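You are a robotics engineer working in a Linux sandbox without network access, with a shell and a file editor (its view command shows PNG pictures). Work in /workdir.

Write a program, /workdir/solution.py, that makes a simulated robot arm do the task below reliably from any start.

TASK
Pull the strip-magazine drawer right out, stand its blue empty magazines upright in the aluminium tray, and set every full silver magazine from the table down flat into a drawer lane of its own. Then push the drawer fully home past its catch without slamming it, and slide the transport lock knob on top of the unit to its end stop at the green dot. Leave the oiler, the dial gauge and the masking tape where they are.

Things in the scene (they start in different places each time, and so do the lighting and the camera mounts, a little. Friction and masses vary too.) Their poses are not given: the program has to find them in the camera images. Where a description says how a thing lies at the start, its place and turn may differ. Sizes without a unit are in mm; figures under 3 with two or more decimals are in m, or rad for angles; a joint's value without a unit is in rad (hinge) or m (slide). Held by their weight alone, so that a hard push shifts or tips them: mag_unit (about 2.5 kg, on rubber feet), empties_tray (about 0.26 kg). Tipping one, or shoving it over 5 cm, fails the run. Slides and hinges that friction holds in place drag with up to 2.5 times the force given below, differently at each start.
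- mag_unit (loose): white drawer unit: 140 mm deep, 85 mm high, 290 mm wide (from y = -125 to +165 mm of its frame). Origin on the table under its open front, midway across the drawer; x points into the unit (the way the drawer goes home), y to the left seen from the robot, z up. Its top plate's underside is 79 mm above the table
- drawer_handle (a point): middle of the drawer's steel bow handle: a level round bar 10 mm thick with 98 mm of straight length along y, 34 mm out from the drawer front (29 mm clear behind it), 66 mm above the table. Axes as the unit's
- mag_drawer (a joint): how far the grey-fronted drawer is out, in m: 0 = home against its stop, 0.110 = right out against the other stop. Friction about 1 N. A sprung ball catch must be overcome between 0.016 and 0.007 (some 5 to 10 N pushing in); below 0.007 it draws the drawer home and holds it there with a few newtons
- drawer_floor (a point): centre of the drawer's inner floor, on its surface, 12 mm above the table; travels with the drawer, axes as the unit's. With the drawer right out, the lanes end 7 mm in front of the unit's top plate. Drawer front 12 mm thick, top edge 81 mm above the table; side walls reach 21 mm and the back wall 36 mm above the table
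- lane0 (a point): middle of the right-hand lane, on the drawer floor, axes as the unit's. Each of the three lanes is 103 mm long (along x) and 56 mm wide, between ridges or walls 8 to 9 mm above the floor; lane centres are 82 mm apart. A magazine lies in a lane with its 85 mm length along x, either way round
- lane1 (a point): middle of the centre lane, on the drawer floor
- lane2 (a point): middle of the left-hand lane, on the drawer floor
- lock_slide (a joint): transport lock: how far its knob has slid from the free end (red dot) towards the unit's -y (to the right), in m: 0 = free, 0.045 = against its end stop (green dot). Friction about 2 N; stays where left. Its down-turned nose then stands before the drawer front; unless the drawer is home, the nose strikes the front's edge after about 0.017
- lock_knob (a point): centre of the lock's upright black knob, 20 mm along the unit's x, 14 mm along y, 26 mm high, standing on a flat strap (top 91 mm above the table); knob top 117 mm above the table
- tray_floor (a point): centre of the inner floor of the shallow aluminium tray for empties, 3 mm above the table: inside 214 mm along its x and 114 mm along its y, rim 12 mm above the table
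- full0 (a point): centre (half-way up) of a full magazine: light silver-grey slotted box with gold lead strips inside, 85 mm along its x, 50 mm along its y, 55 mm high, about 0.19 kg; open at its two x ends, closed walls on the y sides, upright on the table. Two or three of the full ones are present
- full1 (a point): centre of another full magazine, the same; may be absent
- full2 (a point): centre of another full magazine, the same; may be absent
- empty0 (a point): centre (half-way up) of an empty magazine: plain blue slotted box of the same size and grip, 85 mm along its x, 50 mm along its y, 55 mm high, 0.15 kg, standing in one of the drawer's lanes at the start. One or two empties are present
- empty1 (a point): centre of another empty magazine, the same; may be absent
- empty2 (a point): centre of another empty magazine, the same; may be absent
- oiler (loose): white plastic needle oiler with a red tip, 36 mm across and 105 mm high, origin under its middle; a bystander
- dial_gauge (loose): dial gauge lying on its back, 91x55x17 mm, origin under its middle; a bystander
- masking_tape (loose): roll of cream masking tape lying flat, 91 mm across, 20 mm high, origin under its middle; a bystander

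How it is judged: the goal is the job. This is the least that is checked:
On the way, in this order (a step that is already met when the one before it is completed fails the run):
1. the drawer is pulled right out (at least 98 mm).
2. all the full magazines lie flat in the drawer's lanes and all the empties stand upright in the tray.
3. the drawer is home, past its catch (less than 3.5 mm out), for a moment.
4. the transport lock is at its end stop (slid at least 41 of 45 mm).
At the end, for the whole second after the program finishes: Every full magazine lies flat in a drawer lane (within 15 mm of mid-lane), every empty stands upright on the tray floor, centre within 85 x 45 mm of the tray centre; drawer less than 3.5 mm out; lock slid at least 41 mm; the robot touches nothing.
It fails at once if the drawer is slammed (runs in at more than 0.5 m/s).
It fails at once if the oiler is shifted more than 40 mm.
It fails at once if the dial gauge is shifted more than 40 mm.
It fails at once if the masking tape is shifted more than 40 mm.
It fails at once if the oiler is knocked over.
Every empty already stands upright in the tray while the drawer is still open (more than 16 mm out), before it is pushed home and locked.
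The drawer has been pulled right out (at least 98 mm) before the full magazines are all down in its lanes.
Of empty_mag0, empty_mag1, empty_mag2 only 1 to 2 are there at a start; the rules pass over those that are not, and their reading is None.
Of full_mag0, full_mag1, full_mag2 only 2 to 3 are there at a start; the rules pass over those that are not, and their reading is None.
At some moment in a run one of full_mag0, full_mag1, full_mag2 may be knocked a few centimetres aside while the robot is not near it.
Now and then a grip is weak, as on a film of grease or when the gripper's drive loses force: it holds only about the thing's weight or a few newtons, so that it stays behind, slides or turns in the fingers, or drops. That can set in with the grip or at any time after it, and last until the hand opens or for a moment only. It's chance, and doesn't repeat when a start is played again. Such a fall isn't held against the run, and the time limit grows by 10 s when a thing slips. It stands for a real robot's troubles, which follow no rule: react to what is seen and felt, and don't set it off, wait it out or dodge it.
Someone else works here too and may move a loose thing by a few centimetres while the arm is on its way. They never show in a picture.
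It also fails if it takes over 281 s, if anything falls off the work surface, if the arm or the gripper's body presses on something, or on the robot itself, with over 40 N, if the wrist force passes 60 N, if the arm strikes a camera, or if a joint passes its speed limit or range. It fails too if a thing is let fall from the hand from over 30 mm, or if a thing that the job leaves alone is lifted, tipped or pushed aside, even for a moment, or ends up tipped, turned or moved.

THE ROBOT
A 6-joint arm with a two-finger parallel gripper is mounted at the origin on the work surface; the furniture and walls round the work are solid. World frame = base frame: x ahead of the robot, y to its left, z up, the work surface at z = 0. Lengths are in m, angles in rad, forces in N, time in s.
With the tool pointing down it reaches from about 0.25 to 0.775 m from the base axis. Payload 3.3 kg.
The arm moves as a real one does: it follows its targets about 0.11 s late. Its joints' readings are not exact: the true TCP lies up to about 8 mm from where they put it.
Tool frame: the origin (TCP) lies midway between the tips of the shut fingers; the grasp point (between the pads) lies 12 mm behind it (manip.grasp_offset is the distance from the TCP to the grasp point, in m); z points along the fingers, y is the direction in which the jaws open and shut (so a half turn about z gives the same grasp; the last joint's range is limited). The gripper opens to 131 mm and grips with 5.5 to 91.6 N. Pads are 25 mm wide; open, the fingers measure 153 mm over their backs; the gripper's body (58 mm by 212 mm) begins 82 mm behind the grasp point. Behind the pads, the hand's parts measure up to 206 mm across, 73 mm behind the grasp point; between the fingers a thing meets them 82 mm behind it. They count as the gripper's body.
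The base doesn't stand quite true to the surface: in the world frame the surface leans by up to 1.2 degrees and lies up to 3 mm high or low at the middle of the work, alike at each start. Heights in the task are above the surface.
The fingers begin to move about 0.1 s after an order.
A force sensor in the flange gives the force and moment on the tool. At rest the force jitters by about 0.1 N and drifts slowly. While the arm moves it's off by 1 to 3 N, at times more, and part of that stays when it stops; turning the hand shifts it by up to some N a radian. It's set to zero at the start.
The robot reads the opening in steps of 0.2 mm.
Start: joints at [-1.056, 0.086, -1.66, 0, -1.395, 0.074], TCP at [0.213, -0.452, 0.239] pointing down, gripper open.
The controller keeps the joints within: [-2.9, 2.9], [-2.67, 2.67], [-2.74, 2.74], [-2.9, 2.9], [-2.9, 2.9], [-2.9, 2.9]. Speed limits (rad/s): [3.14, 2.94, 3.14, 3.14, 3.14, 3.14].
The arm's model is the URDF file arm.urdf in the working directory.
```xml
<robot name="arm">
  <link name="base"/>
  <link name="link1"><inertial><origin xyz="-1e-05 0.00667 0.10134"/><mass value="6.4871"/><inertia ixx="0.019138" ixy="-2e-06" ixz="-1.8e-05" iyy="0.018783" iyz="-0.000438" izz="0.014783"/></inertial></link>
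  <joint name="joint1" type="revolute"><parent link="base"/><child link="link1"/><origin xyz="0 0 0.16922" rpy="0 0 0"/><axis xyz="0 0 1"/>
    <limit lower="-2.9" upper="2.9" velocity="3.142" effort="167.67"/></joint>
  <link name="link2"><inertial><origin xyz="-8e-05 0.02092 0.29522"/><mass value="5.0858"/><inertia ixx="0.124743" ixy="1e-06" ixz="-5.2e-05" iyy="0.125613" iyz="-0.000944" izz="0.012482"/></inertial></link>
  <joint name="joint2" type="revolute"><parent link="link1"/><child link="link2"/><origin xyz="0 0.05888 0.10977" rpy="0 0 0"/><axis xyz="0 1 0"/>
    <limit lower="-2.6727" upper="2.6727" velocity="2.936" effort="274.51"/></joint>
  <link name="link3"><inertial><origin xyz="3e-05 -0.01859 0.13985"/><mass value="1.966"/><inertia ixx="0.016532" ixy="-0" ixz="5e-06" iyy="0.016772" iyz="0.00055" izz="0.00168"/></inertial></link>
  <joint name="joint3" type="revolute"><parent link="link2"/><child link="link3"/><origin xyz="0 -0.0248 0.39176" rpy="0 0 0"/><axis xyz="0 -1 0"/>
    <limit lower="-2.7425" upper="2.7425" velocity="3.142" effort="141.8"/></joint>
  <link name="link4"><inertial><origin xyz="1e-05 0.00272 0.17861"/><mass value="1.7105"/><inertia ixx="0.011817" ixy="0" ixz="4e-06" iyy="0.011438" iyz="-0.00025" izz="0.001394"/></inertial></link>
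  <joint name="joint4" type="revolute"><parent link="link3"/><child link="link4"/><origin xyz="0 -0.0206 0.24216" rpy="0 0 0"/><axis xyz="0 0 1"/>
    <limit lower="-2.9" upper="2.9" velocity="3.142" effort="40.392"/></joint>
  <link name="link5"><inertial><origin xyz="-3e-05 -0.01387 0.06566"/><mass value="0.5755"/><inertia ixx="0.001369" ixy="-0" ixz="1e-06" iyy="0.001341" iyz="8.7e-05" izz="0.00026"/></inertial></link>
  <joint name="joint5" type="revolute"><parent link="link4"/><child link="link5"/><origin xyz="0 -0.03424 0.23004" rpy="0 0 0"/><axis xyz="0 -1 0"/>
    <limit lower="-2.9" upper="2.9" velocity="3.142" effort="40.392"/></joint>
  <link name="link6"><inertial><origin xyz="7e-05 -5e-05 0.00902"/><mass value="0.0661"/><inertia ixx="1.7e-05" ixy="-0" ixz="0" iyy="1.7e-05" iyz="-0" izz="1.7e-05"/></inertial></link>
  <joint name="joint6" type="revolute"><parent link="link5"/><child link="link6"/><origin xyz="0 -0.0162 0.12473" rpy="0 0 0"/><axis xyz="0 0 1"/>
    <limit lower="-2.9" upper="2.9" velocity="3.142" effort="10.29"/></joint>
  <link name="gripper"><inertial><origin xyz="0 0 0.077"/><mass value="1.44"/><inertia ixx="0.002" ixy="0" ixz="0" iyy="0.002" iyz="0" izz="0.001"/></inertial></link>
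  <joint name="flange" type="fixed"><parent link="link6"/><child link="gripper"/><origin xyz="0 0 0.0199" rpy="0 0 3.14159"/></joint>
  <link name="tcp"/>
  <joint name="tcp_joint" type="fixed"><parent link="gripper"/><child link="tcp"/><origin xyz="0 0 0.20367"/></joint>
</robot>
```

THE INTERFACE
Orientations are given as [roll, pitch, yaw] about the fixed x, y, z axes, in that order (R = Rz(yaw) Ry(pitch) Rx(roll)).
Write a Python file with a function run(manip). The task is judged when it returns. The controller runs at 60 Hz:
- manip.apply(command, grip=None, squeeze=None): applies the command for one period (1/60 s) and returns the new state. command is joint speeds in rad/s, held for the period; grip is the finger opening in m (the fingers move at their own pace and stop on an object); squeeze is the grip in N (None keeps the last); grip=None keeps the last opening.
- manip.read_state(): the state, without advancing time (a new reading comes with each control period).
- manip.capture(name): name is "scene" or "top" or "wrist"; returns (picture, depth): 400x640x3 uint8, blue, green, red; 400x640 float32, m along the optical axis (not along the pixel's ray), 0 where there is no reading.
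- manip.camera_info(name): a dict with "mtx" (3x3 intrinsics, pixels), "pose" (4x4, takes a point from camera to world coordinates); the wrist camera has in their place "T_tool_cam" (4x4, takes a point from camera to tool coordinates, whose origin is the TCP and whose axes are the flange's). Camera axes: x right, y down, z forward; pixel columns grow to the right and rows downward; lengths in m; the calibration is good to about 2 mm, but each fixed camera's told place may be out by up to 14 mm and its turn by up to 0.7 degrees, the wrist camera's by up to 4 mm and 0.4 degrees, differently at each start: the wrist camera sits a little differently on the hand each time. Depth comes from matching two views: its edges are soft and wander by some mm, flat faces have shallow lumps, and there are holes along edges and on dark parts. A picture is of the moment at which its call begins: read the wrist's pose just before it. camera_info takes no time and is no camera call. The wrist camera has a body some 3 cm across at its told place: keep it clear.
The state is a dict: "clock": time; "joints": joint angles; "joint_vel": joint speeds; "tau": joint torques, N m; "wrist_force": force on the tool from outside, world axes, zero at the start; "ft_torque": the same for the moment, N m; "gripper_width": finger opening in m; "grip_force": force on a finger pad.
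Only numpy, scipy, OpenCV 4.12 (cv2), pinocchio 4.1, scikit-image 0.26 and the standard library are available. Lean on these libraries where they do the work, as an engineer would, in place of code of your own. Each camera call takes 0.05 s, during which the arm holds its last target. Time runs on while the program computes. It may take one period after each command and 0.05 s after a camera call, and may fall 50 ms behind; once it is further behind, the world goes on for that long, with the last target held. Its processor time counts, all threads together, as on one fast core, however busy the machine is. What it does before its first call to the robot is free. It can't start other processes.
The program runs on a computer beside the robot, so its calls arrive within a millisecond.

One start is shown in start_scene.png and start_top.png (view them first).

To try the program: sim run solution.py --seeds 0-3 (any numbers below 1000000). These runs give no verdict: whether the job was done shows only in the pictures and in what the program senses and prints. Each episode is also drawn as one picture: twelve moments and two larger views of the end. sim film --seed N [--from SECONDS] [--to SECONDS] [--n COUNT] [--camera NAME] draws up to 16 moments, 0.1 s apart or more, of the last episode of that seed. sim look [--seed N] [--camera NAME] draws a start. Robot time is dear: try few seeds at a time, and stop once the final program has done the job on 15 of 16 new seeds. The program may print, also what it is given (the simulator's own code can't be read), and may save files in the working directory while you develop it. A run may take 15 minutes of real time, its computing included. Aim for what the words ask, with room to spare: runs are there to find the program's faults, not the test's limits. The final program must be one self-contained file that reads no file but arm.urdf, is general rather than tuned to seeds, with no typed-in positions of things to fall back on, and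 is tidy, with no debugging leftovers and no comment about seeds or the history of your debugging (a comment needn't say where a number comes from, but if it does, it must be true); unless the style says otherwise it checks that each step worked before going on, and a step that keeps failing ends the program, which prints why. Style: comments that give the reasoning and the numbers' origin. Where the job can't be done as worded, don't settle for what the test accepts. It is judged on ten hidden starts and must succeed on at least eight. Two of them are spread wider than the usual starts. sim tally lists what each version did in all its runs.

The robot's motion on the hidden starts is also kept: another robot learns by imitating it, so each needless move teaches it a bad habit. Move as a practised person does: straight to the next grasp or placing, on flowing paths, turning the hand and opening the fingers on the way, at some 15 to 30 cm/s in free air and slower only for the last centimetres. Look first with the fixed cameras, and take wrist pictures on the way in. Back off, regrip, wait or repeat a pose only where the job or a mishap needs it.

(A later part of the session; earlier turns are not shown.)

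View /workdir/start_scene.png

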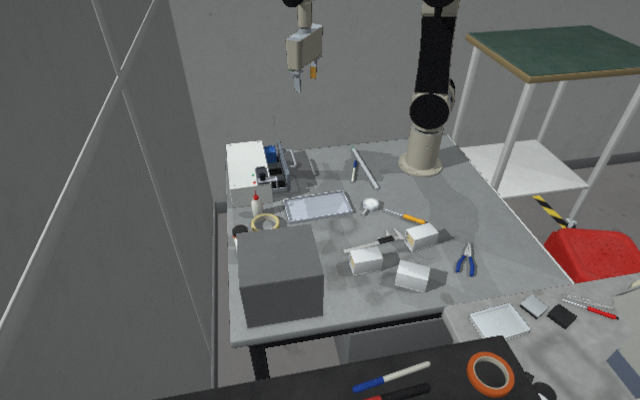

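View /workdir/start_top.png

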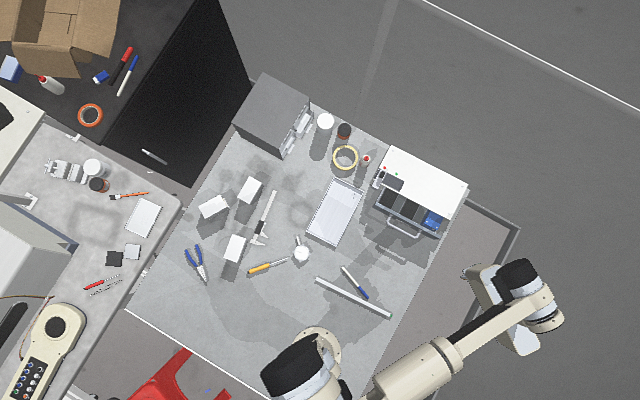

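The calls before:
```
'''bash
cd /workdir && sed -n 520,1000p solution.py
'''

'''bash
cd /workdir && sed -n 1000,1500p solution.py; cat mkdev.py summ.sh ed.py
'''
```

```text
        if 0 < x < UNIT_DEPTH and UNIT_RIGHT < y < UNIT_LEFT and z < 0.1:
            continue
        centre, *size, angle = bounding_rectangle(xy)
        size, slack = np.array(size), 0.006 + 3 * pixel
        if np.all(size < MAG_SIZE[:2] + slack):
            T = frame @ pose(*centre, 0, angle)
            faces.append(Face(T, size, falling_sides(view, T, size), blue.mean() > 0.5, slack))
        elif size[0] < 0.27 and size[1] > 0.04 and inside(outline, frame[:2, 3]) > -0.02:
            for top in split_tops(view, frame, xy, pixel):
                mine = rectangle_gap((xy - top[:2, 3]) @ top[:2, :2], 0, MAG_SIZE[:2] / 2) < 0
                faces.append(Face(frame @ top, MAG_SIZE[:2], np.ones((2, 2), bool),
                                  blue[mine].mean() > 0.5, slack))
    return faces


def find_held(view, hand):
    """Pose in the hand of an upright magazine, or None if its top does not show. The pads
    leave it free only to slide and turn in the hand's xz plane, where its top is a line."""
    profile = view.points(hand, (-0.03, 0.09), (-0.015, 0.015), (-0.03, 0.07))[:, ::2]
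    top = profile[profile[:, 0] < 0.015]
    for _ in range(2):
        if len(top) < 100:
            return None
        dx, dz, *start = cv2.fitLine(top.copy(), cv2.DIST_HUBER, 0.001, 1e-4, 1e-3).ravel()
        along = np.sign(dx) * np.array([dx, dz])
        top = profile[np.abs((profile - start) @ [-along[1], along[0]]) < 0.002]
    if len(top) < 200:
        return None
    # Soft depth wears about 1 mm off the front edge.
    front = start + along * (np.percentile((top - start) @ along, 99.5) + 0.001)
    return (pose(front[0], 0, front[1], pitch=-np.arctan2(along[1], along[0]))
            @ pose(-MAG_SIZE[0] / 2, 0, -MAG_SIZE[2] / 2))


# -------------------------------------------------------------------------- motion

def within_reach(hand):
    """Whether the wrist stays in the arm's ring, and the last joint off its limits."""
    wrist = np.linalg.norm(to_table(hand, [0, 0, WRIST_Z])[:2])
    turn = abs(wrap(yaw_of(hand) - bearing_of(hand)))
    return 0.25 < wrist < 0.775 and turn < (2.7 if hand[2, 2] > 0.85 else 2.2)


def hand_clearance(hand, opening, obstacles, camera):
    """Least sideways gap between the hand and whatever stands as high as each of its parts."""
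    finger = np.array([PAD_WIDTH, FINGER_THICKNESS]) / 2
    jaw = opening / 2 + finger[1]
    parts = [((0, side * jaw, z), finger) for side in (-1, 1) for z in (0.0, 0.03, 0.06)]
    margin = 0.012  # tall things are known only from the top camera, their edges worn away
    parts += [((0, 0, CARRIER_Z), np.array([BODY_HALF[0], opening / 2 + 0.038]) + margin)]
    parts += [((0, 0, z), BODY_HALF + margin) for z in np.linspace(BODY_Z, FLANGE_Z, 4)]
    parts += [(camera - 0.015 * UP, np.array([0.015, 0.015]) + margin)]
    level = pose(*hand[:2, 3], 0, yaw_of(hand))
    points, tilted = to_local(level, obstacles), np.linalg.inv(level) @ hand
    least = 0.05
    for place, half in parts:
        centre = to_table(tilted, place)
        high = points[points[:, 2] > centre[2] - np.abs(tilted[2, :2]) @ half - 0.004]
        if len(high):
            least = min(least, rectangle_gap(high[:, :2], centre[:2], half).min())
    return least


@dataclass
class Glide:
    """A straight move in the hand's six coordinates that eases in and out. Glides add
    up, so one begun while another slows down rounds the corner between them."""
    start: float
    rate: np.ndarray
    drive: float  # time after which it slows down
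    ramp: float

    def travelled(self, now):
        def eased(t):
            u = min(max(t / self.ramp, 0.0), 1.0)
            return self.ramp * (u ** 3 - u ** 4 / 2) + max(t - self.ramp, 0.0)
        return self.rate * (eased(now - self.start) - eased(now - self.start - self.drive))


class Arm:
    """Steers the hand along summed glides, watching the wrist force and the grip."""

    def __init__(self, manip, model, table):
        self.manip, self.model, self.table = manip, model, table
        self.data, self.tcp = model.createData(), model.getFrameId("tcp")
        self.state = manip.read_state()
        self.target = np.array(self.state["joints"])
        self.base, self.glides, self.now = coords(self.hand()), [], 0.0
        self.opening = self.width
        self.held_width = None
        self.forces = [np.zeros(3)]  # of the last half second
        self.hurry = 0

    def tool(self, joints):
        pin.framesForwardKinematics(self.model, self.data, joints)
        return self.data.oMf[self.tcp].homogeneous

    def hand(self):
        """Where the joints' readings put the hand."""
        return np.linalg.inv(self.table) @ self.tool(np.array(self.state["joints"])) @ FLIP

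    @property
    def at(self):
        return self.base + sum(g.travelled(self.now) for g in self.glides)

    @property
    def goal(self):
        return self.base + sum(g.rate * g.drive for g in self.glides)

    @property
    def width(self):
        return self.state["gripper_width"]

    def force(self, ticks=2):
        return np.mean(self.forces[-ticks:], axis=0)

    def force_step(self):
        """Change of force within some 0.3 s: free of the sensor's slowly changing error."""
        return self.force() - np.mean(self.forces[-24:][:12], axis=0)

    def to_go(self):
        """Sideways distance left, a turn counting as the sweep of the hand's ends."""
        left = self.goal - self.at
        return np.linalg.norm(left[:2]) + 0.1 * np.linalg.norm(left[3:])

    def slowing(self):
        return all(self.now >= g.start + g.drive - DT / 2 for g in self.glides)

    def glide(self, delta, speed):
        full = max(np.linalg.norm(delta[:3]) / speed, np.linalg.norm(delta[3:]) / TURN_RATE)
        if full > 1e-4:
            ramp = min(RAMP, max(np.sqrt(full * RAMP), 0.15))  # short moves ramp for less
            drive = max(full, ramp)
            self.glides.append(Glide(self.now, np.asarray(delta) / drive, drive, ramp))

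    def shift(self, vector, speed):
        self.glide(np.append(vector, np.zeros(3)), speed)

    def across(self, goal):
        """Head for the goal's place and turn, leaving the height alone."""
        self.glide((goal - self.goal) * [1, 1, 0, 1, 1, 1], FAST)

    def to_height(self, z, speed=LIFT):
        self.shift((z - self.goal[2]) * UP, speed)

    def brake(self):
        for g in self.glides:
            g.drive = min(g.drive, self.now - g.start)

    def halt(self, back):
        """Stop just short of where the hand really is: its target runs 0.11 s ahead."""
        self.base, self.glides = coords(self.hand()), []
        self.base[:3] += back

    def tick(self):
        self.now += DT * (1.5 if self.hurry else 1.0)
        self.hurry = max(self.hurry - 1, 0)
        for g in [g for g in self.glides if self.now >= g.start + g.drive + g.ramp]:
            self.base = self.base + g.rate * g.drive
        self.glides = [g for g in self.glides if self.now < g.start + g.drive + g.ramp]
        wanted, joints = self.table @ pose(*self.at) @ FLIP, self.target.copy()
        for _ in range(2):
            T = self.tool(joints)
            error = np.append(wanted[:3, 3] - T[:3, 3], pin.log3(wanted[:3, :3] @ T[:3, :3].T))
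            J = pin.computeFrameJacobian(self.model, self.data, joints, self.tcp,
                                         pin.LOCAL_WORLD_ALIGNED)
            joints += J.T @ np.linalg.solve(J @ J.T + 1e-5 * np.eye(6), error)
        joints = np.clip(joints, self.model.lowerPositionLimit + 0.02,
                         self.model.upperPositionLimit - 0.02)
        speeds = (joints - self.target) / DT
        speeds /= max(1.0, np.max(np.abs(speeds) / (0.8 * self.model.velocityLimit)))
        self.state = self.manip.apply(speeds, grip=self.opening, squeeze=SQUEEZE)
        self.target += speeds * DT
        self.forces = self.forces[-29:] + [np.array(self.state["wrist_force"])]
        if self.held_width and self.width < self.held_width - 0.008:
            self.opening, self.held_width = self.held_width + 0.02, None
            raise Dropped("the magazine slipped out of the fingers")

    def until(self, done=lambda: False):
        """Move through free air until done, or to the end of the glides."""
        while self.glides and not done():
            self.tick()
            bump = self.force_step()
            if np.linalg.norm(bump) > BUMP_FORCE:
                self.halt(0.004 * bump / np.linalg.norm(bump))
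                self.pause(0.6)
                raise Retry("the hand ran into something")

    def pause(self, seconds):
        for _ in range(round(seconds / DT)):
            self.tick()

    def feel(self, direction, legs, guided=False):
        """Go along a direction in legs of (length, speed, force), and stop, returning True,
        if the resistance rises by the force of the leg that the hand is really in. A hand
        `guided` by a slide gives way sideways, 0.3 mm/s per newton: slowly enough for the
        arm's lag and stiffness."""
        lengths = np.maximum([leg[0] for leg in legs], 0.0)
        zero, start, waiting = self.force(8), self.goal[:3], list(zip(lengths, legs))
        resistances = []
        lag = 7  # periods that the hand takes to catch up at the end
        while lag:
            if waiting and self.slowing():
                length, (_, speed, _) = waiting.pop(0)
                self.shift(direction * length, speed)
            self.tick()
            if not (waiting or self.glides):
                lag -= 1
            load = self.force() - zero
            resistances = resistances[-17:] + [-load @ direction]
            leg = np.searchsorted(np.cumsum(lengths)[:-1], (self.hand()[:3, 3] - start) @ direction)
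            if resistances[-1] > min(min(resistances) + legs[leg][2], PUSH_LIMIT):
                self.halt(-0.0005 * direction)
                return True
            if guided:
                self.base[:3] += 0.0003 * DT * (load - (load @ direction) * direction)
        return False

    def grip(self, opening):
        """Move the fingers and wait until they have got there or stopped on something."""
        self.opening, self.held_width = opening, None
        widths = []
        while len(widths) < 90:
            self.tick()
            widths.append(self.width)
            if abs(self.width - opening) < 0.003:
                break
            if len(widths) > 14 and np.ptp(widths[-4:]) < 0.0003:
                break
        self.forces = self.forces[-2:]  # what came before the fingers moved is no baseline
        return self.width

    def capture(self, name):
        """The hand's pose and a picture. The target stands still for the three periods
        that this takes, so a moving hand makes up half before and half after."""
        if self.glides:
            self.hurry = 3
            self.pause(3 * DT)
            self.hurry = 3
        self.state = self.manip.read_state()
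        return self.hand(), self.manip.capture(name)


# -------------------------------------------------------------------- what is where

class Scene:
    """What is known of the things on the table, and its upkeep from pictures."""

    def __init__(self, view):
        """The layout at the start, from the top camera."""
        self.outline = table_outline(view)
        self.unit = find_unit(view)
        if self.unit is None:
            raise GiveUp("the drawer unit is not in sight")
        self.out = find_front(view, self.unit) or 0.0
        self.knob = np.array([KNOB_X, RED_DOT_Y])
        low, high = self.outline[:, 0].min(axis=0), self.outline[:, 0].max(axis=0)
        self.tray = find_tray(view, (low + high) / 2, np.max(high - low) / 2 - 0.05,
                              yaw_of(self.unit) + np.radians(np.arange(-90, 90, 4)))
        if self.tray is None:
            raise GiveUp("the tray is not in sight")
        # All that stands up from the table, less the robot and the soft flanks of
        # edges. Smoothed, the depth is good to about 4 mm.
        height = np.nan_to_num(view.height)
        steady = cv2.morphologyEx(height, cv2.MORPH_GRADIENT, np.ones((3, 3))) < 0.03
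        points = view.xyz[steady & (cv2.blur(height, (3, 3)) > 0.006) & (view.height < 0.3)]
        points = points[rectangle_gap(points[:, :2], (low + high) / 2, (high - low) / 2) < 0][::2]
        keep = np.abs(np.linalg.norm(points[:, :2], axis=1) - 0.55) < 0.35
        keep &= rectangle_gap(to_local(self.unit, points)[:, :2], [0, 0.02], [0.16, 0.16]) > 0
        self.clutter, self.magazines = points[keep], []
        self.offset, self.sightings = np.zeros(2), {}
        for magazine in self.standing_magazines(view):
            if not magazine.empty:
                self.add(magazine)
        if not self.magazines:
            raise GiveUp("no full magazine is in sight")
        for lane in range(len(LANE_YS)):
            if is_blue(self.sample_lane(view, lane)[1]).mean() > 0.4:
                self.add(Magazine(self.lane_pose(lane), True))

    def add(self, magazine):
        self.magazines.append(magazine)
        gap = rectangle_gap(to_local(magazine.pose, self.clutter)[:, :2], 0, MAG_SIZE[:2] / 2)
        self.clutter = self.clutter[gap > 0.015]

    def register(self, thing, before, now):
        """At the wrist camera's first sight of a thing, shift all that only the top camera
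        has seen. The median offset so far is not misled by a thing that has been moved."""
        if thing in self.sightings:
            return
        self.sightings[thing] = self.offset + now[:2, 3] - before[:2, 3]
        offset = np.median(list(self.sightings.values()), axis=0)
        shift, self.offset = pose(*(offset - self.offset)), offset
        self.clutter = to_table(shift, self.clutter)
        self.outline = self.outline + shift[:2, 3].astype(np.float32)
        if "tray" not in self.sightings:
            self.tray = shift @ self.tray
        for magazine in self.magazines:
            if not (magazine.empty or magazine in self.sightings):
                magazine.pose = shift @ magazine.pose

    def standing_magazines(self, view):
        """The magazines that the top camera shows upright on the table or in the tray."""
        found = [(face.magazine_pose(2), face.blue)
                 for face in find_faces(view, self.unit, self.outline)]
        found = [Magazine(levelled(T), blue) for T, blue in found if T is not None]
        return [m for m in found if abs(m.pose[2, 3] - MAG_SIZE[2] / 2 - 0.002) < 0.008
                and not self.in_drawer(m) and inside(self.outline, m.pose[:2, 3]) > -0.01]

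    def lane_pose(self, lane):
        return self.unit @ pose(LANE_LENGTH / 2 - self.out, LANE_YS[lane],
                                DRAWER_FLOOR + MAG_SIZE[2] / 2)

    def sample_lane(self, view, lane):
        """Height and colour where the top of a magazine in the lane would be in the open."""
        patch = grid(np.linspace(0.022 - self.out, min(0.08 - self.out, -0.008), 8),
                     LANE_YS[lane] + np.linspace(-0.016, 0.016, 8))
        return view.sample(self.unit, patch, DRAWER_FLOOR + MAG_SIZE[2])

    def in_drawer(self, magazine):
        x, y, z = to_local(self.lane_pose(1), magazine.pose[:3, 3])
        return abs(x) < 0.05 and abs(y) < 0.12 and z < 0.07

    def lane_of(self, magazine):
        return int(np.argmin(np.abs(to_local(self.unit, magazine.pose[:3, 3])[1] - LANE_YS)))

    def free_lanes(self, magazine):
        taken = [to_local(self.unit, m.pose[:3, 3])[1] for m in self.magazines
                 if m is not magazine and self.in_drawer(m)]
        return [lane for lane, y in enumerate(LANE_YS) if all(abs(y - t) > 0.07 for t in taken)]

    def fellow(self, magazine):
        """The other empty, if there are two."""
        return next((m for m in self.magazines if m.empty and m is not magazine), None)

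    def tray_slot(self, magazine):
        """The tray's middle for one empty; for two, the far half first."""
        fellow, x = self.fellow(magazine), 0.0
        if fellow:
            there = to_local(self.tray, fellow.pose[:3, 3])[0] if fellow.placed else -1.0
            x = -np.copysign(TRAY_SLOT, there)
        return self.tray @ pose(x, 0, TRAY_FLOOR + MAG_SIZE[2] / 2)

    def lies_right(self, magazine):
        """Whether a magazine that has fallen happens to stand where it belongs."""
        place = self.tray_slot(magazine) if magazine.empty else self.lane_pose(self.lane_of(magazine))
        offset = np.linalg.inv(place) @ magazine.pose
        play = [0.012, 0.025 if magazine.empty else 0.005, 0.003]
        return np.all(np.abs(offset[:3, 3]) < play) and min(np.abs(np.diag(offset))) > 0.99 and offset[2, 2] > 0.999

    def obstacles(self, but, near, radius=0.2):
        """Points on top of everything round a place, but for one magazine."""
        plate = grid(np.linspace(0, UNIT_DEPTH, 12), np.linspace(UNIT_RIGHT, UNIT_LEFT, 30))
        front = grid([-self.out, -self.out - FRONT_THICKNESS], np.linspace(-0.12, 0.12, 25))
        bar = grid([BAR_X - self.out], np.linspace(-0.055, 0.055, 9))
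        unit = [np.insert(xy.reshape(-1, 2), 2, z, axis=1) for xy, z in
                ((plate, UNIT_TOP), (front, FRONT_TOP), (bar, BAR_Z), (self.knob, KNOB_TOP))]
        points = np.vstack([self.clutter, to_table(self.unit, np.vstack(unit))]
                           + [m.outline() for m in self.magazines if m is not but])
        return points[np.linalg.norm(points[:, :2] - near[:2, 3], axis=1) < radius]

    def spare_spots(self, magazine):
        """Clear places on the table, 80 mm from everything, nearest first."""
        spots = grid(np.arange(-0.6, 0.6, 0.02), np.arange(-0.6, 0.6, 0.02)).reshape(-1, 2)
        spots = spots[np.abs(np.linalg.norm(spots, axis=1) - 0.45) < 0.13]
        spots = np.array([s for s in spots if inside(self.outline, s) > 0.09])
        room = cKDTree(self.obstacles(magazine, pose(), 1.0)[:, :2]).query(spots)[0]
        in_tray = to_local(self.tray, np.insert(spots, 2, 0, axis=1))[:, :2]
        room = np.minimum(room, rectangle_gap(in_tray, 0, TRAY_SIZE / 2))
        way = np.linalg.norm(spots - magazine.pose[:2, 3], axis=1)
        return spots[np.argsort(way + 20 * np.maximum(0.08 - room, 0))]

    def move_drawer(self, unit, out):
        """Note a new place of the unit or the drawer; its contents go with it."""
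        move = unit @ pose(self.out - out) @ np.linalg.inv(self.unit)
        for magazine in filter(self.in_drawer, self.magazines):
            magazine.pose = move @ magazine.pose
        self.unit, self.out = unit, out

    def see_unit(self, view, sideways=False, handle=False):
        unit = refine_unit(view, self.unit, self.out, sideways)
        if unit is None:
            return False
        self.register("unit", self.unit, unit)
        # The front is the rougher measure, and counts only if it clearly disagrees.
        front, out = find_front(view, unit), self.out
        if front is not None and abs(front - out) > 0.004:
            out = front
        bar = find_bar(view, unit, out) if handle else None
        self.move_drawer(unit, out if bar is None else bar)
        return True

    def see_tray(self, view, magazine):
        """Update the tray, which is to take the magazine. An empty that is already there
        hides the far rim, but then shows itself how far along the tray is."""
        fellow = self.fellow(magazine)
        there = fellow and fellow.placed and to_local(self.tray, fellow.pose[:3, 3])[0]
        self.see_magazines(view, fellow, magazine)
        tray = find_tray(view, self.tray[:2, 3], 0.07,
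                         yaw_of(self.tray) + np.radians(np.arange(-16, 17, 2)))
        if tray is None:
            return False
        self.register("tray", self.tray, tray)
        self.tray = tray @ pose(to_local(tray, fellow.pose[:3, 3])[0] - there) if there else tray
        return True

    def see_magazines(self, view, wanted=None, but=None):
        """Update the magazines that show whole, or the wanted one even in part. Returns
        them and the faces left over. Nearest pairs are matched first, so that a magazine
        that has been moved cannot take its neighbour's face."""
        faces = find_faces(view, self.unit, self.outline)
        pairs = [(m, face, face.magazine_pose(m.up, m is wanted)) for m in self.magazines
                 for face in faces if m is not but and face.blue == m.empty]
        pairs = [(distance(m.pose, T), m, face, T) for m, face, T in pairs if T is not None]
        seen = []
        for gap, magazine, face, T in sorted(pairs, key=lambda pair: pair[0]):
            reach = 0.04 if self.in_drawer(magazine) else 0.08
            if gap < reach and magazine not in seen and face in faces:
                if not (self.in_drawer(magazine) or magazine.empty):
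                    self.register(magazine, magazine.pose, T)
                magazine.update(T)
                seen.append(magazine)
                faces.remove(face)
        return seen, faces


# ------------------------------------------------------------------------- the job

class Job:
    def __init__(self, manip, model):
        self.manip = manip
        self.mtx = {name: manip.camera_info(name)["mtx"] for name in ("top", "scene", "wrist")}
        shots = {name: manip.capture(name) for name in ("top", "scene")}
        # Each fixed camera is turned by its own error, so their mean gives the table's lean.
        planes = [View(*shots[name], self.mtx[name], manip.camera_info(name)["pose"], 2).plane
                  for name in shots]
        table = plane_frame(np.mean(planes, axis=0) * [1, 1, 0])
        self.arm = Arm(manip, model, table)
        self.mount = self.calibrate_wrist_camera()
        # Set the top camera level, and at its true height above the table.
        self.top_camera = np.linalg.inv(table) @ manip.camera_info("top")["pose"]
        ground = View(*shots["top"], self.mtx["top"], self.top_camera, 2).ground
        self.top_camera[:3, :3] = ground[:3, :3].T @ self.top_camera[:3, :3]
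        self.top_camera[2, 3] = to_local(ground, self.top_camera[:3, 3])[2]
        self.scene = Scene(View(*shots["top"], self.mtx["top"], self.top_camera))
        self.load, self.held = None, None  # the magazine in the hand, and its pose there
        self.lost = None                   # a magazine that is not where it was
        self.tries = 0                     # earlier goes at the present step
        self.opened = self.locked = False

    def calibrate_wrist_camera(self):
        """The camera's pose on the hand, shifted until it sees the pads where they are:
        its told place may be out by more than a lane's 3 mm of play."""
        mount = FLIP @ self.manip.camera_info("wrist")["T_tool_cam"]
        view = View(*self.manip.capture("wrist"), self.mtx["wrist"], mount)
        x, y, _ = view.points(pose(), (-0.03, 0.03), (-0.09, 0.09), (0.012, 0.042)).T
        jaw = self.arm.width / 2
        pads = [y[(np.abs(x) < 0.007) & (np.abs(y - side * jaw) < 0.006)] for side in (-1, 1)]
        flanks = x[np.abs(np.abs(y) - jaw - 0.007) < 0.002]
        if min(len(flanks), *map(len, pads)) < 20:
            return mount
        return pose(PAD_WIDTH / 2 - np.median(flanks),
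                    -np.mean([np.median(pad) for pad in pads])) @ mount

    def look(self):
        """A wrist picture without the hand; it also tells how a magazine now sits in it."""
        hand, shot = self.arm.capture("wrist")
        view = View(*shot, self.mtx["wrist"], hand @ self.mount, 2)
        if self.load and self.held_ready():
            held = find_held(view, hand)
            self.held = self.held if held is None else held
        x, y, z = cv2.split(view.local(hand))
        view.hide((np.abs(x) < (0.08 if self.load else 0.045)) & (np.abs(y) < 0.11) & (z > -0.003))
        return view

    # ---- getting there

    def detour(self, start, end):
        """A corner on the way, on the robot's side of anything close to the straight line
        that reaches up to the finger tips or to a carried magazine; or None."""
        line = end[:2] - start[:2]
```

```text
        line = end[:2] - start[:2]
        length = np.linalg.norm(line)
        tall = self.scene.obstacles(self.load, pose(), 1.0)
        tall = tall[tall[:, 2] > CRUISE_Z - (0.035 if self.load else 0.008)][:, :2] - start[:2]
        if length < 0.15 or not len(tall):
            return None
        inward = np.array([-line[1], line[0]]) / length
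        inward *= -np.sign(inward @ start[:2])
        # Half a magazine's diagonal is 49 mm; 25 mm more covers the top camera's error.
        along, intrusion = tall @ line / length ** 2, 0.074 + tall @ inward
        intrusion[(along < 0.1) | (along > 0.9) | (intrusion > 0.15)] = 0
        worst = np.argmax(intrusion)
        if intrusion[worst] < 0.005:
            return None
        corner = start + along[worst] * (end - start)
        corner[:2] += inward * intrusion[worst]
        return corner

    def approach(self, goal, aim, gate, opening=None, on_leaving=None):
        """Arch over to a goal for the hand and start down to `gate` short of it. aim(view)
        gives the goal afresh, or None; it is asked on coming near and again on the way
        down. Returns the final goal, with the hand still moving."""
        def hover(T):
            return coords(pose(z=gate) @ T if self.load else T @ pose(z=gate / T[2, 2]))

        arm, hand = self.arm, self.arm.hand()
        # Higher for a leaning hand, and for a wider view if the step has failed before.
        leaning = min(hand[2, 2], goal[2, 2]) < 0.85
        cruise = max(CRUISE_Z + 0.04 * leaning + 0.02 * min(self.tries, 3), hover(goal)[2] + 0.01)
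        # It sets off sideways once clear of the drawer's front, or of the other magazines.
        clear = UNIT_TOP if distance(hand, self.scene.unit) < 0.22 else 0.06
        clear = max(clear + (0.022 if self.load else 0.0), min(hand[2, 3] + 0.035, CRUISE_Z - 0.01))
        if arm.goal[2] > cruise:
            arm.to_height(min(arm.goal[2], cruise + 0.03), SLOW)
        else:
            arm.to_height(cruise)
        arm.until(lambda: arm.at[2] > (cruise - 0.03 if leaning else clear))
        corner = self.detour(arm.goal, hover(goal))
        if corner is not None:
            arm.across(corner)
            arm.until(arm.slowing)
        arm.across(hover(goal))
        arm.until(lambda: arm.hand()[2, 3] > KNOB_TOP)
        arm.opening = opening or arm.opening
        if on_leaving:
            on_leaving(self.look())
        arm.until(lambda: arm.to_go() < 0.06 and arm.hand()[2, 3] > cruise - 0.025)
        fresh = aim(self.look())
        goal = goal if fresh is None else fresh
        arm.across(hover(goal))
        for _ in range(4):
            arm.until(lambda: arm.to_go() < 0.012)
            arm.to_height(hover(goal)[2])
            arm.until(arm.slowing)
            goal = aim(self.look())
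            if goal is None:
                raise Retry("the goal is not in the wrist camera's sight")
            arm.across(hover(goal))
            if arm.to_go() < 0.007:
                return goal
            if arm.to_go() > 0.03:  # too far to sweep the hand's body among tall things
                arm.to_height(cruise)
        raise Retry("the goal keeps moving")

    def take_hold(self, goal):
        """Down the last stretch and shut the fingers. Returns the width they stop at."""
        arm = self.arm
        arm.until(lambda: arm.to_go() < 0.003 and abs(arm.width - arm.opening) < 0.003)
        arm.glide(coords(goal) - arm.goal, NEAR)
        arm.until()
        return arm.grip(0.0)

    # ---- drawer and lock

    def handle_pose(self, unit, turn):
        return unit @ pose(BAR_X - self.scene.out, 0, BAR_Z - self.manip.grasp_offset, turn)

    def take_handle(self, turn, on_leaving=None):
        scene = self.scene

        def aim(view):
            return self.handle_pose(scene.unit, turn) if scene.see_unit(view, handle=True) else None

        # Open 30 mm, the inner finger has 10 mm to spare on either side in the 29 mm gap.
        goal = self.approach(self.handle_pose(scene.unit, turn), aim, 0.045, 0.030, on_leaving)
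        if abs(self.take_hold(goal) - BAR_THICKNESS) > 0.003:
            self.arm.grip(0.030)
            raise Retry("the fingers missed the handle")

    def slide_drawer(self, sense, legs):
        """Move the drawer by its handle, out (-1) or in (+1), and let go."""
        arm, scene = self.arm, self.scene
        start = arm.hand()[:3, 3]
        arm.feel(sense * scene.unit[:3, 0], legs, guided=True)
        # Fingers that the bar has prised apart have gone further than the drawer.
        moved = (arm.hand()[:3, 3] - start) @ scene.unit[:3, 0]
        moved -= sense * max(arm.width - BAR_THICKNESS, 0) / 2
        scene.move_drawer(scene.unit, np.clip(scene.out - moved, 0, DRAWER_TRAVEL))
        arm.grip(0.030)

    def open_drawer(self):
        scene = self.scene
        self.take_handle(min((-np.pi / 2, np.pi / 2),
                             key=lambda turn: abs(yaw_of(scene.unit) + turn - self.arm.goal[3])))
        # A rise of 5 N while creeping is the stop, and far too little to drag the unit.
        self.slide_drawer(-1, [(DRAWER_TRAVEL - scene.out - 0.004, NEAR, PUSH_LIMIT),
                               (0.010, CREEP, 5.0)])
        self.expect_open()
        self.opened = True

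    def expect_open(self):
        if self.scene.out < OPEN_ENOUGH:
            raise Retry(f"the drawer is only {self.scene.out * 1000:.0f} mm out")

    def check_table(self):
        """From above: no full magazine may be left over, and no empty outside the tray."""
        scene = self.scene
        view = View(*self.arm.capture("top")[1], self.mtx["top"], pose(*scene.offset) @ self.top_camera)
        for found in scene.standing_magazines(view):
            x, y, _ = to_local(scene.tray, found.pose[:3, 3])
            if not found.empty:
                scene.add(found)
            elif abs(x) > TRAY_SIZE[0] / 2 or abs(y) > TRAY_SIZE[1] / 2:
                empties = [m for m in scene.magazines if m.empty]
                stray = min(empties, key=lambda m: distance(m.pose, found.pose))
                stray.pose, stray.placed = found.pose, False
        if not all(m.placed for m in scene.magazines):
            raise Retry("a magazine is still on the table")

    def check_lanes(self, view):
        """Each lane in sight must hold a full magazine lying flat, or nothing, as planned."""
        scene = self.scene
        if not scene.see_unit(view) or scene.out < 0.05:
            return
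        in_lane = {scene.lane_of(m): m for m in scene.magazines if not m.empty}
        for lane in range(len(LANE_YS)):
            height, colour = scene.sample_lane(view, lane)
            error, seen = np.abs(height - DRAWER_FLOOR - MAG_SIZE[2]), np.isfinite(height)
            if seen.sum() < 20:
                continue
            if lane in in_lane:
                in_lane[lane].placed = np.mean(error[seen] < 0.004) > 0.8
            elif np.mean(is_blue(colour) & (error < 0.01)) > 0.3:
                scene.add(Magazine(scene.lane_pose(lane), True))
        if not all(m.placed for m in scene.magazines):
            raise Retry("the lanes are not as they should be")

    def close_drawer(self):
        """Push by the handle, so that the drawer cannot run away behind the catch."""
        arm, scene = self.arm, self.scene
        self.check_table()
        self.take_handle(np.pi / 2, self.check_lanes)  # the camera towards the lock
        if scene.unit[2, 2] < 0.9999:  # rocked forward: lift it back onto all its feet
            level = levelled(scene.unit)
            arm.glide(coords(self.handle_pose(level, np.pi / 2)) - arm.goal, SLOW)
            arm.pause(1.0)
            scene.move_drawer(level, scene.out)
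        # Slowly through the catch (16 to 7 mm), and on until the stop is felt: the catch
        # alone leaves a loaded drawer a few millimetres out.
        self.slide_drawer(1, [(scene.out - 0.022, NEAR, PUSH_LIMIT),
                              (min(scene.out, 0.022) - 0.004, SLOW, PUSH_LIMIT), (0.011, CREEP, 6.0)])
        self.expect_home()

    def expect_home(self):
        if self.scene.out > HOME_ENOUGH:
            raise Retry(f"the drawer is still {self.scene.out * 1000:.0f} mm out")

    def knob_pose(self):
        return self.scene.unit @ pose(*self.scene.knob, STRAP_TOP + 0.008, np.pi / 2)

    def aim_at_knob(self, view):
        scene = self.scene
        scene.see_unit(view)
        self.expect_home()
        knob = find_knob(view, scene.unit)
        if knob is None:
            return None
        scene.knob = knob
        return self.knob_pose()

    def lock(self):
        arm, scene, opening = self.arm, self.scene, KNOB_LENGTH + 0.02
        goal = self.approach(self.knob_pose(), self.aim_at_knob, 0.034, opening)
        if abs(self.take_hold(goal) - KNOB_LENGTH) < 0.003:
            # The slide drags with up to 5 N; once it is running, a further 5 N is its stop.
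            arm.feel(-scene.unit[:3, 1], [(scene.knob[1] - GREEN_DOT_Y - 0.004, 0.06, 11.0),
                                          (0.010, CREEP, 5.0)], guided=True)
        arm.grip(opening)
        arm.to_height(CRUISE_Z + 0.02)
        arm.until()
        if self.aim_at_knob(self.look()) is None or scene.knob[1] > GREEN_DOT_Y + 0.004:
            if abs(RED_DOT_Y - scene.knob[1] - 0.017) < 0.003:  # its nose has met the drawer
                scene.move_drawer(scene.unit, 2 * HOME_ENOUGH)
            raise Retry("the lock is not at its end stop")
        self.locked = True

    # ---- taking a magazine

    def grasps(self, magazine):
        """(cost, hand in the magazine's frame, opening). A standing magazine is best taken
        by its side walls from straight above; a fallen one with the hand halfway between
        upright and its top, so that it can be stood up. Any other grasp only serves to move
        it to where there is room."""
        up = np.sign(magazine.pose[2, magazine.up]) * np.eye(3)[magazine.up]
        for jaw, side in product(np.delete(range(3), magazine.up), (1, -1)):
            y = side * np.eye(3)[jaw]
            above = np.eye(4)
            above[:3, :3] = np.column_stack([np.cross(y, up), y, up])
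            standing = magazine.up == 2
            leans = [(0.0 if standing and jaw == 1 else 3.0, lean) for lean in (0, -0.25, -0.45)]
            if not standing and jaw != 2:
                leans.append((-1.0, np.copysign(np.pi / 4, above[2, 0])))
            for (cost, lean), along, play in product(leans, (0, -0.015, 0.015), (0.020, 0.014, 0.009)):
                grasp = above @ pose(along, pitch=lean) @ pose(z=-GRIP_DEPTH)
                turn = abs(wrap(yaw_of(magazine.pose @ grasp) - yaw_of(self.scene.unit)))
                yield (cost + 0.4 * turn + 2 * abs(lean) + 30 * abs(along) + 20 * (0.020 - play),
                       grasp, MAG_SIZE[jaw] + play)

    def plan_grasp(self, magazine, view=None, earlier=None):
        """The cheapest of the grasps, each millimetre short of 6 mm clearance costing dear:
        (cost, grasp, opening, clearance). All that a wrist view shows counts as in the way
        too, and an earlier choice is not dropped for a trifle."""
        radius = 0.2 if magazine.up == 2 else 0.3
        obstacles = self.scene.obstacles(magazine, magazine.pose, radius)
        obstacles = obstacles[obstacles[:, 2] > 0.01]
        if view:
            tops = view.tops()
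            beyond = (np.abs(to_local(magazine.pose, tops)) - MAG_SIZE / 2).max(axis=1)
            obstacles = np.vstack([obstacles, tops[(beyond > 0.005) & (beyond < 0.04)]])
        options = [(cost - 0.4 * (earlier is not None and np.allclose(grasp, earlier)), grasp, opening)
                   for cost, grasp, opening in self.grasps(magazine)]
        best = (np.inf, None)
        for cost, grasp, opening in sorted(options, key=lambda option: option[0]):
            if cost >= best[0]:
                break
            hand = magazine.pose @ grasp
            if within_reach(hand):
                gap = hand_clearance(hand, opening, obstacles, self.mount[:3, 3])
                cost += 700 * max(0.006 - gap, 0)
                if cost < best[0]:
                    best = (cost, grasp, opening, gap)
        if best[1] is None:
            raise GiveUp("a magazine lies out of reach")
        return best

    def pick(self, magazine):
        arm, scene = self.arm, self.scene
        _, grasp, opening, _ = self.plan_grasp(magazine)

        def aim(view):
            nonlocal grasp
            if scene.in_drawer(magazine) and scene.see_unit(view):
                self.expect_open()
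            seen = magazine in scene.see_magazines(view, magazine)[0]
            self.lost = None if seen else magazine
            if not seen:
                return None
            _, grasp, arm.opening, gap = self.plan_grasp(magazine, view, grasp)
            if gap < 0.001:
                raise Retry("there is no room for the hand round a magazine")
            return magazine.pose @ grasp

        gate = MAG_SIZE[magazine.up] / 2 + GRIP_DEPTH + 0.017  # the tips 17 mm above it
        goal = self.approach(magazine.pose @ grasp, aim, gate, opening)
        opening, jaw = arm.opening, np.argmax(np.abs(grasp[:3, 1]))
        width = self.take_hold(goal)
        if abs(width - MAG_SIZE[jaw]) > 0.0025:
            arm.grip(opening)
            if jaw and abs(width - MAG_SIZE[3 - jaw]) < 0.002:  # 50 mm and 55 mm look alike
                magazine.pose = magazine.pose @ pose(roll=np.pi / 2)
                magazine.guess_top()
            raise Retry(f"the fingers shut to {width * 1000:.0f} mm on the magazine")
        # The pads have pulled it square and to the middle. Its ends are alike.
        self.held = np.linalg.inv(grasp)
        if self.held[1, 1] < -0.9:
            self.held = self.held @ pose(yaw=np.pi)
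        self.load, arm.held_width = magazine, width

    def recover(self):
        """Look down from where the magazine was lost. Each further try is from higher up
        and further back, as the hand hides what lies behind its fingers."""
        arm, magazine = self.arm, self.lost
        arm.to_height(max(arm.goal[2], CRUISE_Z + 0.01 + 0.05 * min(self.tries, 3)))
        arm.until(arm.slowing)
        back = pose(*arm.goal[:4]) @ pose(-0.04 if 0 < self.tries < 3 else 0.0)
        arm.across(coords(back))
        arm.until()
        arm.pause(0.15)
        view = self.look()
        self.scene.see_unit(view)
        _, faces = self.scene.see_magazines(view, but=magazine)
        known = [m.pose[:3, 3] for m in self.scene.magazines if m is not magazine]
        for face, up in product(sorted(faces, key=lambda f: distance(f.pose, magazine.pose)), (2, 0)):
            T = face.magazine_pose(up)
            if (T is None or face.blue != magazine.empty or distance(T, magazine.pose) > 0.25
                    or np.linalg.norm(known - T[:3, 3], axis=1).min() < 0.04
                    or (up == 0 and T[2, 3] < 0.036)):  # jars are lower than a magazine on end
                continue
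            magazine.pose, magazine.drift, self.lost = T, T[:2, 3] - magazine.pose[:2, 3], None
            magazine.guess_top()
            magazine.placed = self.scene.lies_right(magazine)
            return
        raise Retry("the lost magazine is not in sight")

    # ---- setting it down

    def held_ready(self):
        """Whether the magazine is held by its side walls, and near enough upright for the
        hand to fit between the drawer's front and the unit."""
        return self.held[1, 1] > 0.9 and -0.25 < np.arctan2(self.held[0, 2], self.held[2, 2]) < 0.55

    def hand_for(self, place):
        """Where the hand must be to stand the held magazine on a place."""
        return place @ np.linalg.inv(self.held)

    def carry(self, where, see, gate):
        """Carry the magazine to 16 mm above where() it goes, which see(view) keeps fresh."""
        def aim(view):
            if not self.held_ready():
                raise Retry("the magazine has turned in the fingers")
            return self.hand_for(where()) if see(view) else None

        self.sink(self.approach(self.hand_for(where()), aim, gate))

    def sink(self, goal):
        """Down to 16 mm above a goal; from there, over the 9 mm ridges and rim, it is slow."""
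        self.arm.until(lambda: self.arm.to_go() < 0.003)
        self.arm.to_height(goal[2, 3] + 0.016)
        self.arm.until(self.arm.slowing)

    def set_down(self, place):
        """Lower the magazine until it stands, and let go. The touch is light, hardly more
        than its own weight, as the open drawer would rock the unit."""
        arm, z = self.arm, self.hand_for(place)[2, 3]
        touched = arm.feel(-UP, [(arm.goal[2] - z - 0.006, SLOW, 5.0), (0.003, CREEP, 3.5),
                                 (0.008, CREEP, 2.3)])
        # Stopped short, it has either met something or slid down in the fingers.
        if touched and arm.hand()[2, 3] - z > 0.005:
            self.look()
            if arm.hand()[2, 3] - self.hand_for(place)[2, 3] > 0.005:
                raise Retry("the magazine stops short of the floor")
        self.load.pose, self.load = place, None
        arm.grip(arm.width + 0.016)

    def put_in_tray(self, magazine):
        scene = self.scene
        self.carry(lambda: scene.tray_slot(magazine), lambda view: scene.see_tray(view, magazine), 0.065)
        self.set_down(scene.tray_slot(magazine))
        magazine.placed = True

    def put_in_lane(self, magazine):
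        arm, scene = self.arm, self.scene
        lane = min(scene.free_lanes(magazine), key=lambda k: distance(scene.lane_pose(k), magazine.pose))
        # After landing on a ridge it is tried nearly a lane's play to either side.
        nudge = pose(y=(0.0, 0.0025, -0.0025)[self.tries % 3])
        self.carry(lambda: scene.lane_pose(lane) @ nudge, lambda view: scene.see_unit(view, sideways=True), 0.085)
        place = scene.lane_pose(lane) @ nudge
        if sum(m.placed and not m.empty for m in scene.magazines) == 2:
            place = self.ease_drawer_in(place)
        self.set_down(place)
        magazine.placed = True

    def ease_drawer_in(self, place):
        """Right out, a drawer with three full magazines overbalances the unit. So the third,
        still held 4 mm above the floor, first pushes the drawer in by its back wall, as far
        as leaves the fingers 10 mm from the top plate. Returns its new place."""
        arm, scene, goal = self.arm, self.scene, self.hand_for(place)
        if arm.feel(-UP, [(arm.goal[2] - goal[2, 3] - 0.004, SLOW, 5.0)]):
            return place
        x, _, z = to_local(scene.unit, goal[:3, 3])
        lean = max(np.tan(coords(np.linalg.inv(scene.unit) @ goal)[4]), 0)
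        push = min(-x - (UNIT_TOP - z) * lean - PAD_WIDTH / 2 - 0.010, 0.036)
        start = arm.hand()[:3, 3]
        arm.feel(scene.unit[:3, 0], [(push, 0.08, BUMP_FORCE)])
        pushed = (arm.hand()[:3, 3] - start) @ scene.unit[:3, 0]
        scene.move_drawer(scene.unit, scene.out - max(pushed - (LANE_LENGTH - MAG_SIZE[0]) / 2, 0))
        return place @ pose(pushed)

    def put_aside(self, magazine):
        """Set an awkwardly held magazine on a clear spot, upright if the hand can lean that
        far, to be taken afresh."""
        scene = self.scene
        up = 2 if self.held[2, 2] > 0.55 else int(np.argmax(np.abs(self.held[2, :3])))
        rest = pose(z=MAG_SIZE[up] / 2)
        rest[:3, :3] = Rotation.align_vectors([UP], [np.sign(self.held[2, up]) * np.eye(3)[up]])[0].as_matrix()
        twist = self.arm.goal[3] - bearing_of(self.arm.hand())
        turns = sorted((0, -np.pi / 2, np.pi / 2), key=lambda turn: abs(turn - twist))
        for spot, turn in product(scene.spare_spots(magazine)[:40], turns):
            bearing = np.arctan2(spot[1], spot[0])
            place = pose(*spot, 0, bearing + turn - yaw_of(self.hand_for(rest))) @ rest
            hand = self.hand_for(place)
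            # Left lying, its top must not face the base, where the hand could not lean.
            if (within_reach(hand) and place[:2, 2] @ spot > -0.1 and hand_clearance(
                    hand, 0.1, scene.obstacles(magazine, hand, 0.3), self.mount[:3, 3]) > 0.015):
                break
        else:
            raise GiveUp("there is no clear spot for a magazine")

        def aim(view):
            place[2, 3] = view.on_ground(spot, 0)[2, 3] + MAG_SIZE[up] / 2
            return self.hand_for(place)

        # How it sits in the fingers is uncertain, so the feeling starts 20 mm higher.
        self.sink(pose(z=0.02) @ self.approach(hand, aim, 0.065))
        self.arm.feel(-UP, [(0.025, SLOW, 5.0), (0.03, CREEP, 3.0)])
        magazine.pose, self.load = place, None
        self.arm.grip(self.arm.width + 0.02)

    # ---- what next

    def next_step(self):
        """The step that the present state calls for, and its arguments."""
        scene, load = self.scene, self.load
        if self.lost:
            return self.recover, ()
        if load:
            if not self.held_ready() or not (load.empty or scene.free_lanes(load)):
                return self.put_aside, (load,)
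            return self.put_in_tray if load.empty else self.put_in_lane, (load,)
        waiting = [m for m in scene.magazines if not m.placed]
        if not waiting:
            return self.close_drawer if scene.out > HOME_ENOUGH else self.lock, ()
        if scene.out < OPEN_ENOUGH or not self.opened:
            return self.open_drawer, ()
        # The tray lies between the drawer and the full magazines, so the hand alternates:
        # an empty on the way out, a full one on the way back. Among the full ones, one
        # that is hemmed in waits until its neighbour has gone.
        hand = self.arm.hand()
        ready = [m for m in waiting if m.empty or scene.free_lanes(m)] or waiting
        nearest = min(ready, key=lambda m: distance(hand, m.pose))
        ready = [m for m in ready if scene.in_drawer(m) == scene.in_drawer(nearest)]
        if distance(hand, scene.lane_pose(1)) > 0.15 and distance(hand, nearest.pose) > 0.1:
            ready = [m for m in waiting if not m.empty and scene.free_lanes(m)] or ready
        return self.pick, (min(ready, key=lambda m: self.plan_grasp(m)[0] + 5 * distance(hand, m.pose)),)

    def work(self):
        goes, last = Counter(), None
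        while not self.locked:
            if self.arm.state["clock"] > TIME_LIMIT:
                raise GiveUp("time has run out")
            step, arguments = task = self.next_step()
            self.tries = self.tries + 1 if task == last else 0
            goes[task], last = goes[task] + 1, task
            if goes[task] > MAX_TRIES * (2 if step == self.recover else 1):
                raise GiveUp(f"{step.__name__} keeps failing")
            try:
                step(*arguments)
            except Retry as trouble:
                print(f"{self.arm.state['clock']:.1f} s: {trouble}")
                self.arm.brake()
                if isinstance(trouble, Dropped):
                    self.lost, self.load = self.load, None
                    self.lost.pose = pose(*self.arm.hand()[:2, 3])


def run(manip):
    model = pin.buildModelFromUrdf("arm.urdf")
    try:
        Job(manip, model).work()
        print("Done: magazines exchanged, drawer home and locked.")
    except GiveUp as reason:
        print(f"Stopped: {reason}.")
import sys
s=open('solution.py').read()
s+='''

_run=run
def run(manip):
    import pickle,time,traceback,sys,os
    log=[];shots=[];ev=[]
    class P:
        grasp_offset=manip.grasp_offset
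        def apply(s,c,grip=None,squeeze=None):
            if HOOK: grip,squeeze=HOOK(JOB[0],grip,squeeze)
            st=manip.apply(c,grip=grip,squeeze=squeeze);log.append((st,JOB[0].arm.at,JOB[0].arm.hand() ));return st
        def read_state(s): return manip.read_state()
        def camera_info(s,n): return manip.camera_info(n)
        def capture(s,n):
            st=manip.read_state();r=manip.capture(n);shots.append((n,st,r));return r
    JOB=[None];INFO={k:manip.camera_info(k) for k in ('top','scene','wrist')}
    oi=Job.__init__
    def ni(s,*a): JOB[0]=s;oi(s,*a)
    Job.__init__=ni
    def f4(T): return np.round(coords(T)*1000,1).tolist()
    def wrapm(cls,name,post=None):
        o=getattr(cls,name)
        def w(s,*a,**k):
            t=manip.read_state()['clock']
            try: r=o(s,*a,**k)
            except Retry as e:
                ev.append(f"{t:6.2f}-{manip.read_state()['clock']:6.2f} {name} !!!! {e}");raise
            ev.append(f"{t:6.2f}-{manip.read_state()['clock']:6.2f} {name} "+(str(post(s,r,*a)) if post else ''));return r
        w.__name__=name;setattr(cls,name,w)
    for n in ('open_drawer','close_drawer','lock','pick','put_in_tray','put_in_lane','put_aside','recover'): wrapm(Job,n,lambda s,r,*a:'=======')
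    wrapm(Scene,'see_unit',lambda s,r,*a:(r,f4(s.unit)[:5],round(float(s.out)*1000,1)))
    wrapm(Scene,'see_tray',lambda s,r,*a:(r,f4(s.tray)[:4]))
    wrapm(Scene,'see_magazines',lambda s,r,*a:[(int(m.empty),f4(m.pose)) for m in r[0]])
    wrapm(Job,'look',lambda s,r,*a:(len(shots)-1,f4(s.arm.hand())[:5],f4(s.held) if s.load else ''))
    wrapm(Job,'aim_at_knob',lambda s,r,*a:s.scene.knob)
    wrapm(Job,'set_down',lambda s,r,p,*a:np.round(to_local(p,(s.arm.hand()@s.held)[:3,3])*1000,1).tolist())
    wrapm(Job,'plan_grasp',lambda s,r,*a:(round(r[0],2),f4(r[1]),r[2],round(r[3],4)))
    wrapm(Arm,'feel',lambda s,r,*a:(r,f4(s.hand())[:4]))
    wrapm(Arm,'grip',lambda s,r,*a:round(r*1000,1))
    try: _run(P())
    except BaseException: print(traceback.format_exc()[-900:])
    j=JOB[0];n=f'data/r{time.time_ns()//10**8%10**7}'
    print(n,'finished at',round(log[-1][0]['clock'],1))
    try:
        for k in ('top','scene'): P().capture(k)
    except BaseException: pass
    open(n+'.txt','w').write('\\n'.join(ev)+'\\n')
    pickle.dump(dict(log=log,info=INFO,table=j.arm.table,mount=j.mount),open(n+'.pkl','wb'))
    for i in range(0,len(shots),30): pickle.dump(shots[i:i+30],open(n+f'.s{i//30}','wb'))
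HOOK=None
'''
if len(sys.argv)>1: s+=open(sys.argv[1]).read()
open('dev.py','w').write(s)
for f in "$@"; do echo $f $(grep -E 'see_unit' $f | awk -F', ' '$6+0>1{printf "TILT%s ", $6}'); grep -E '!!!!|set_down|aside' $f | awk '{printf "%s | ", $0}' | sed 's/=======//g; s/  */ /g'; grep knob $f | tail -1; done
def edit(*pairs):
    s=open('solution.py').read()
    for a,b in zip(pairs[::2],pairs[1::2]):
        if isinstance(a,tuple):
            i=s.index(a[0]);k=s.index(a[1],i);s=s[:i]+b+s[k:]
        else:
            assert s.count(a)==1,(s.count(a),a);s=s.replace(a,b)
    open('solution.py','w').write(s)
```

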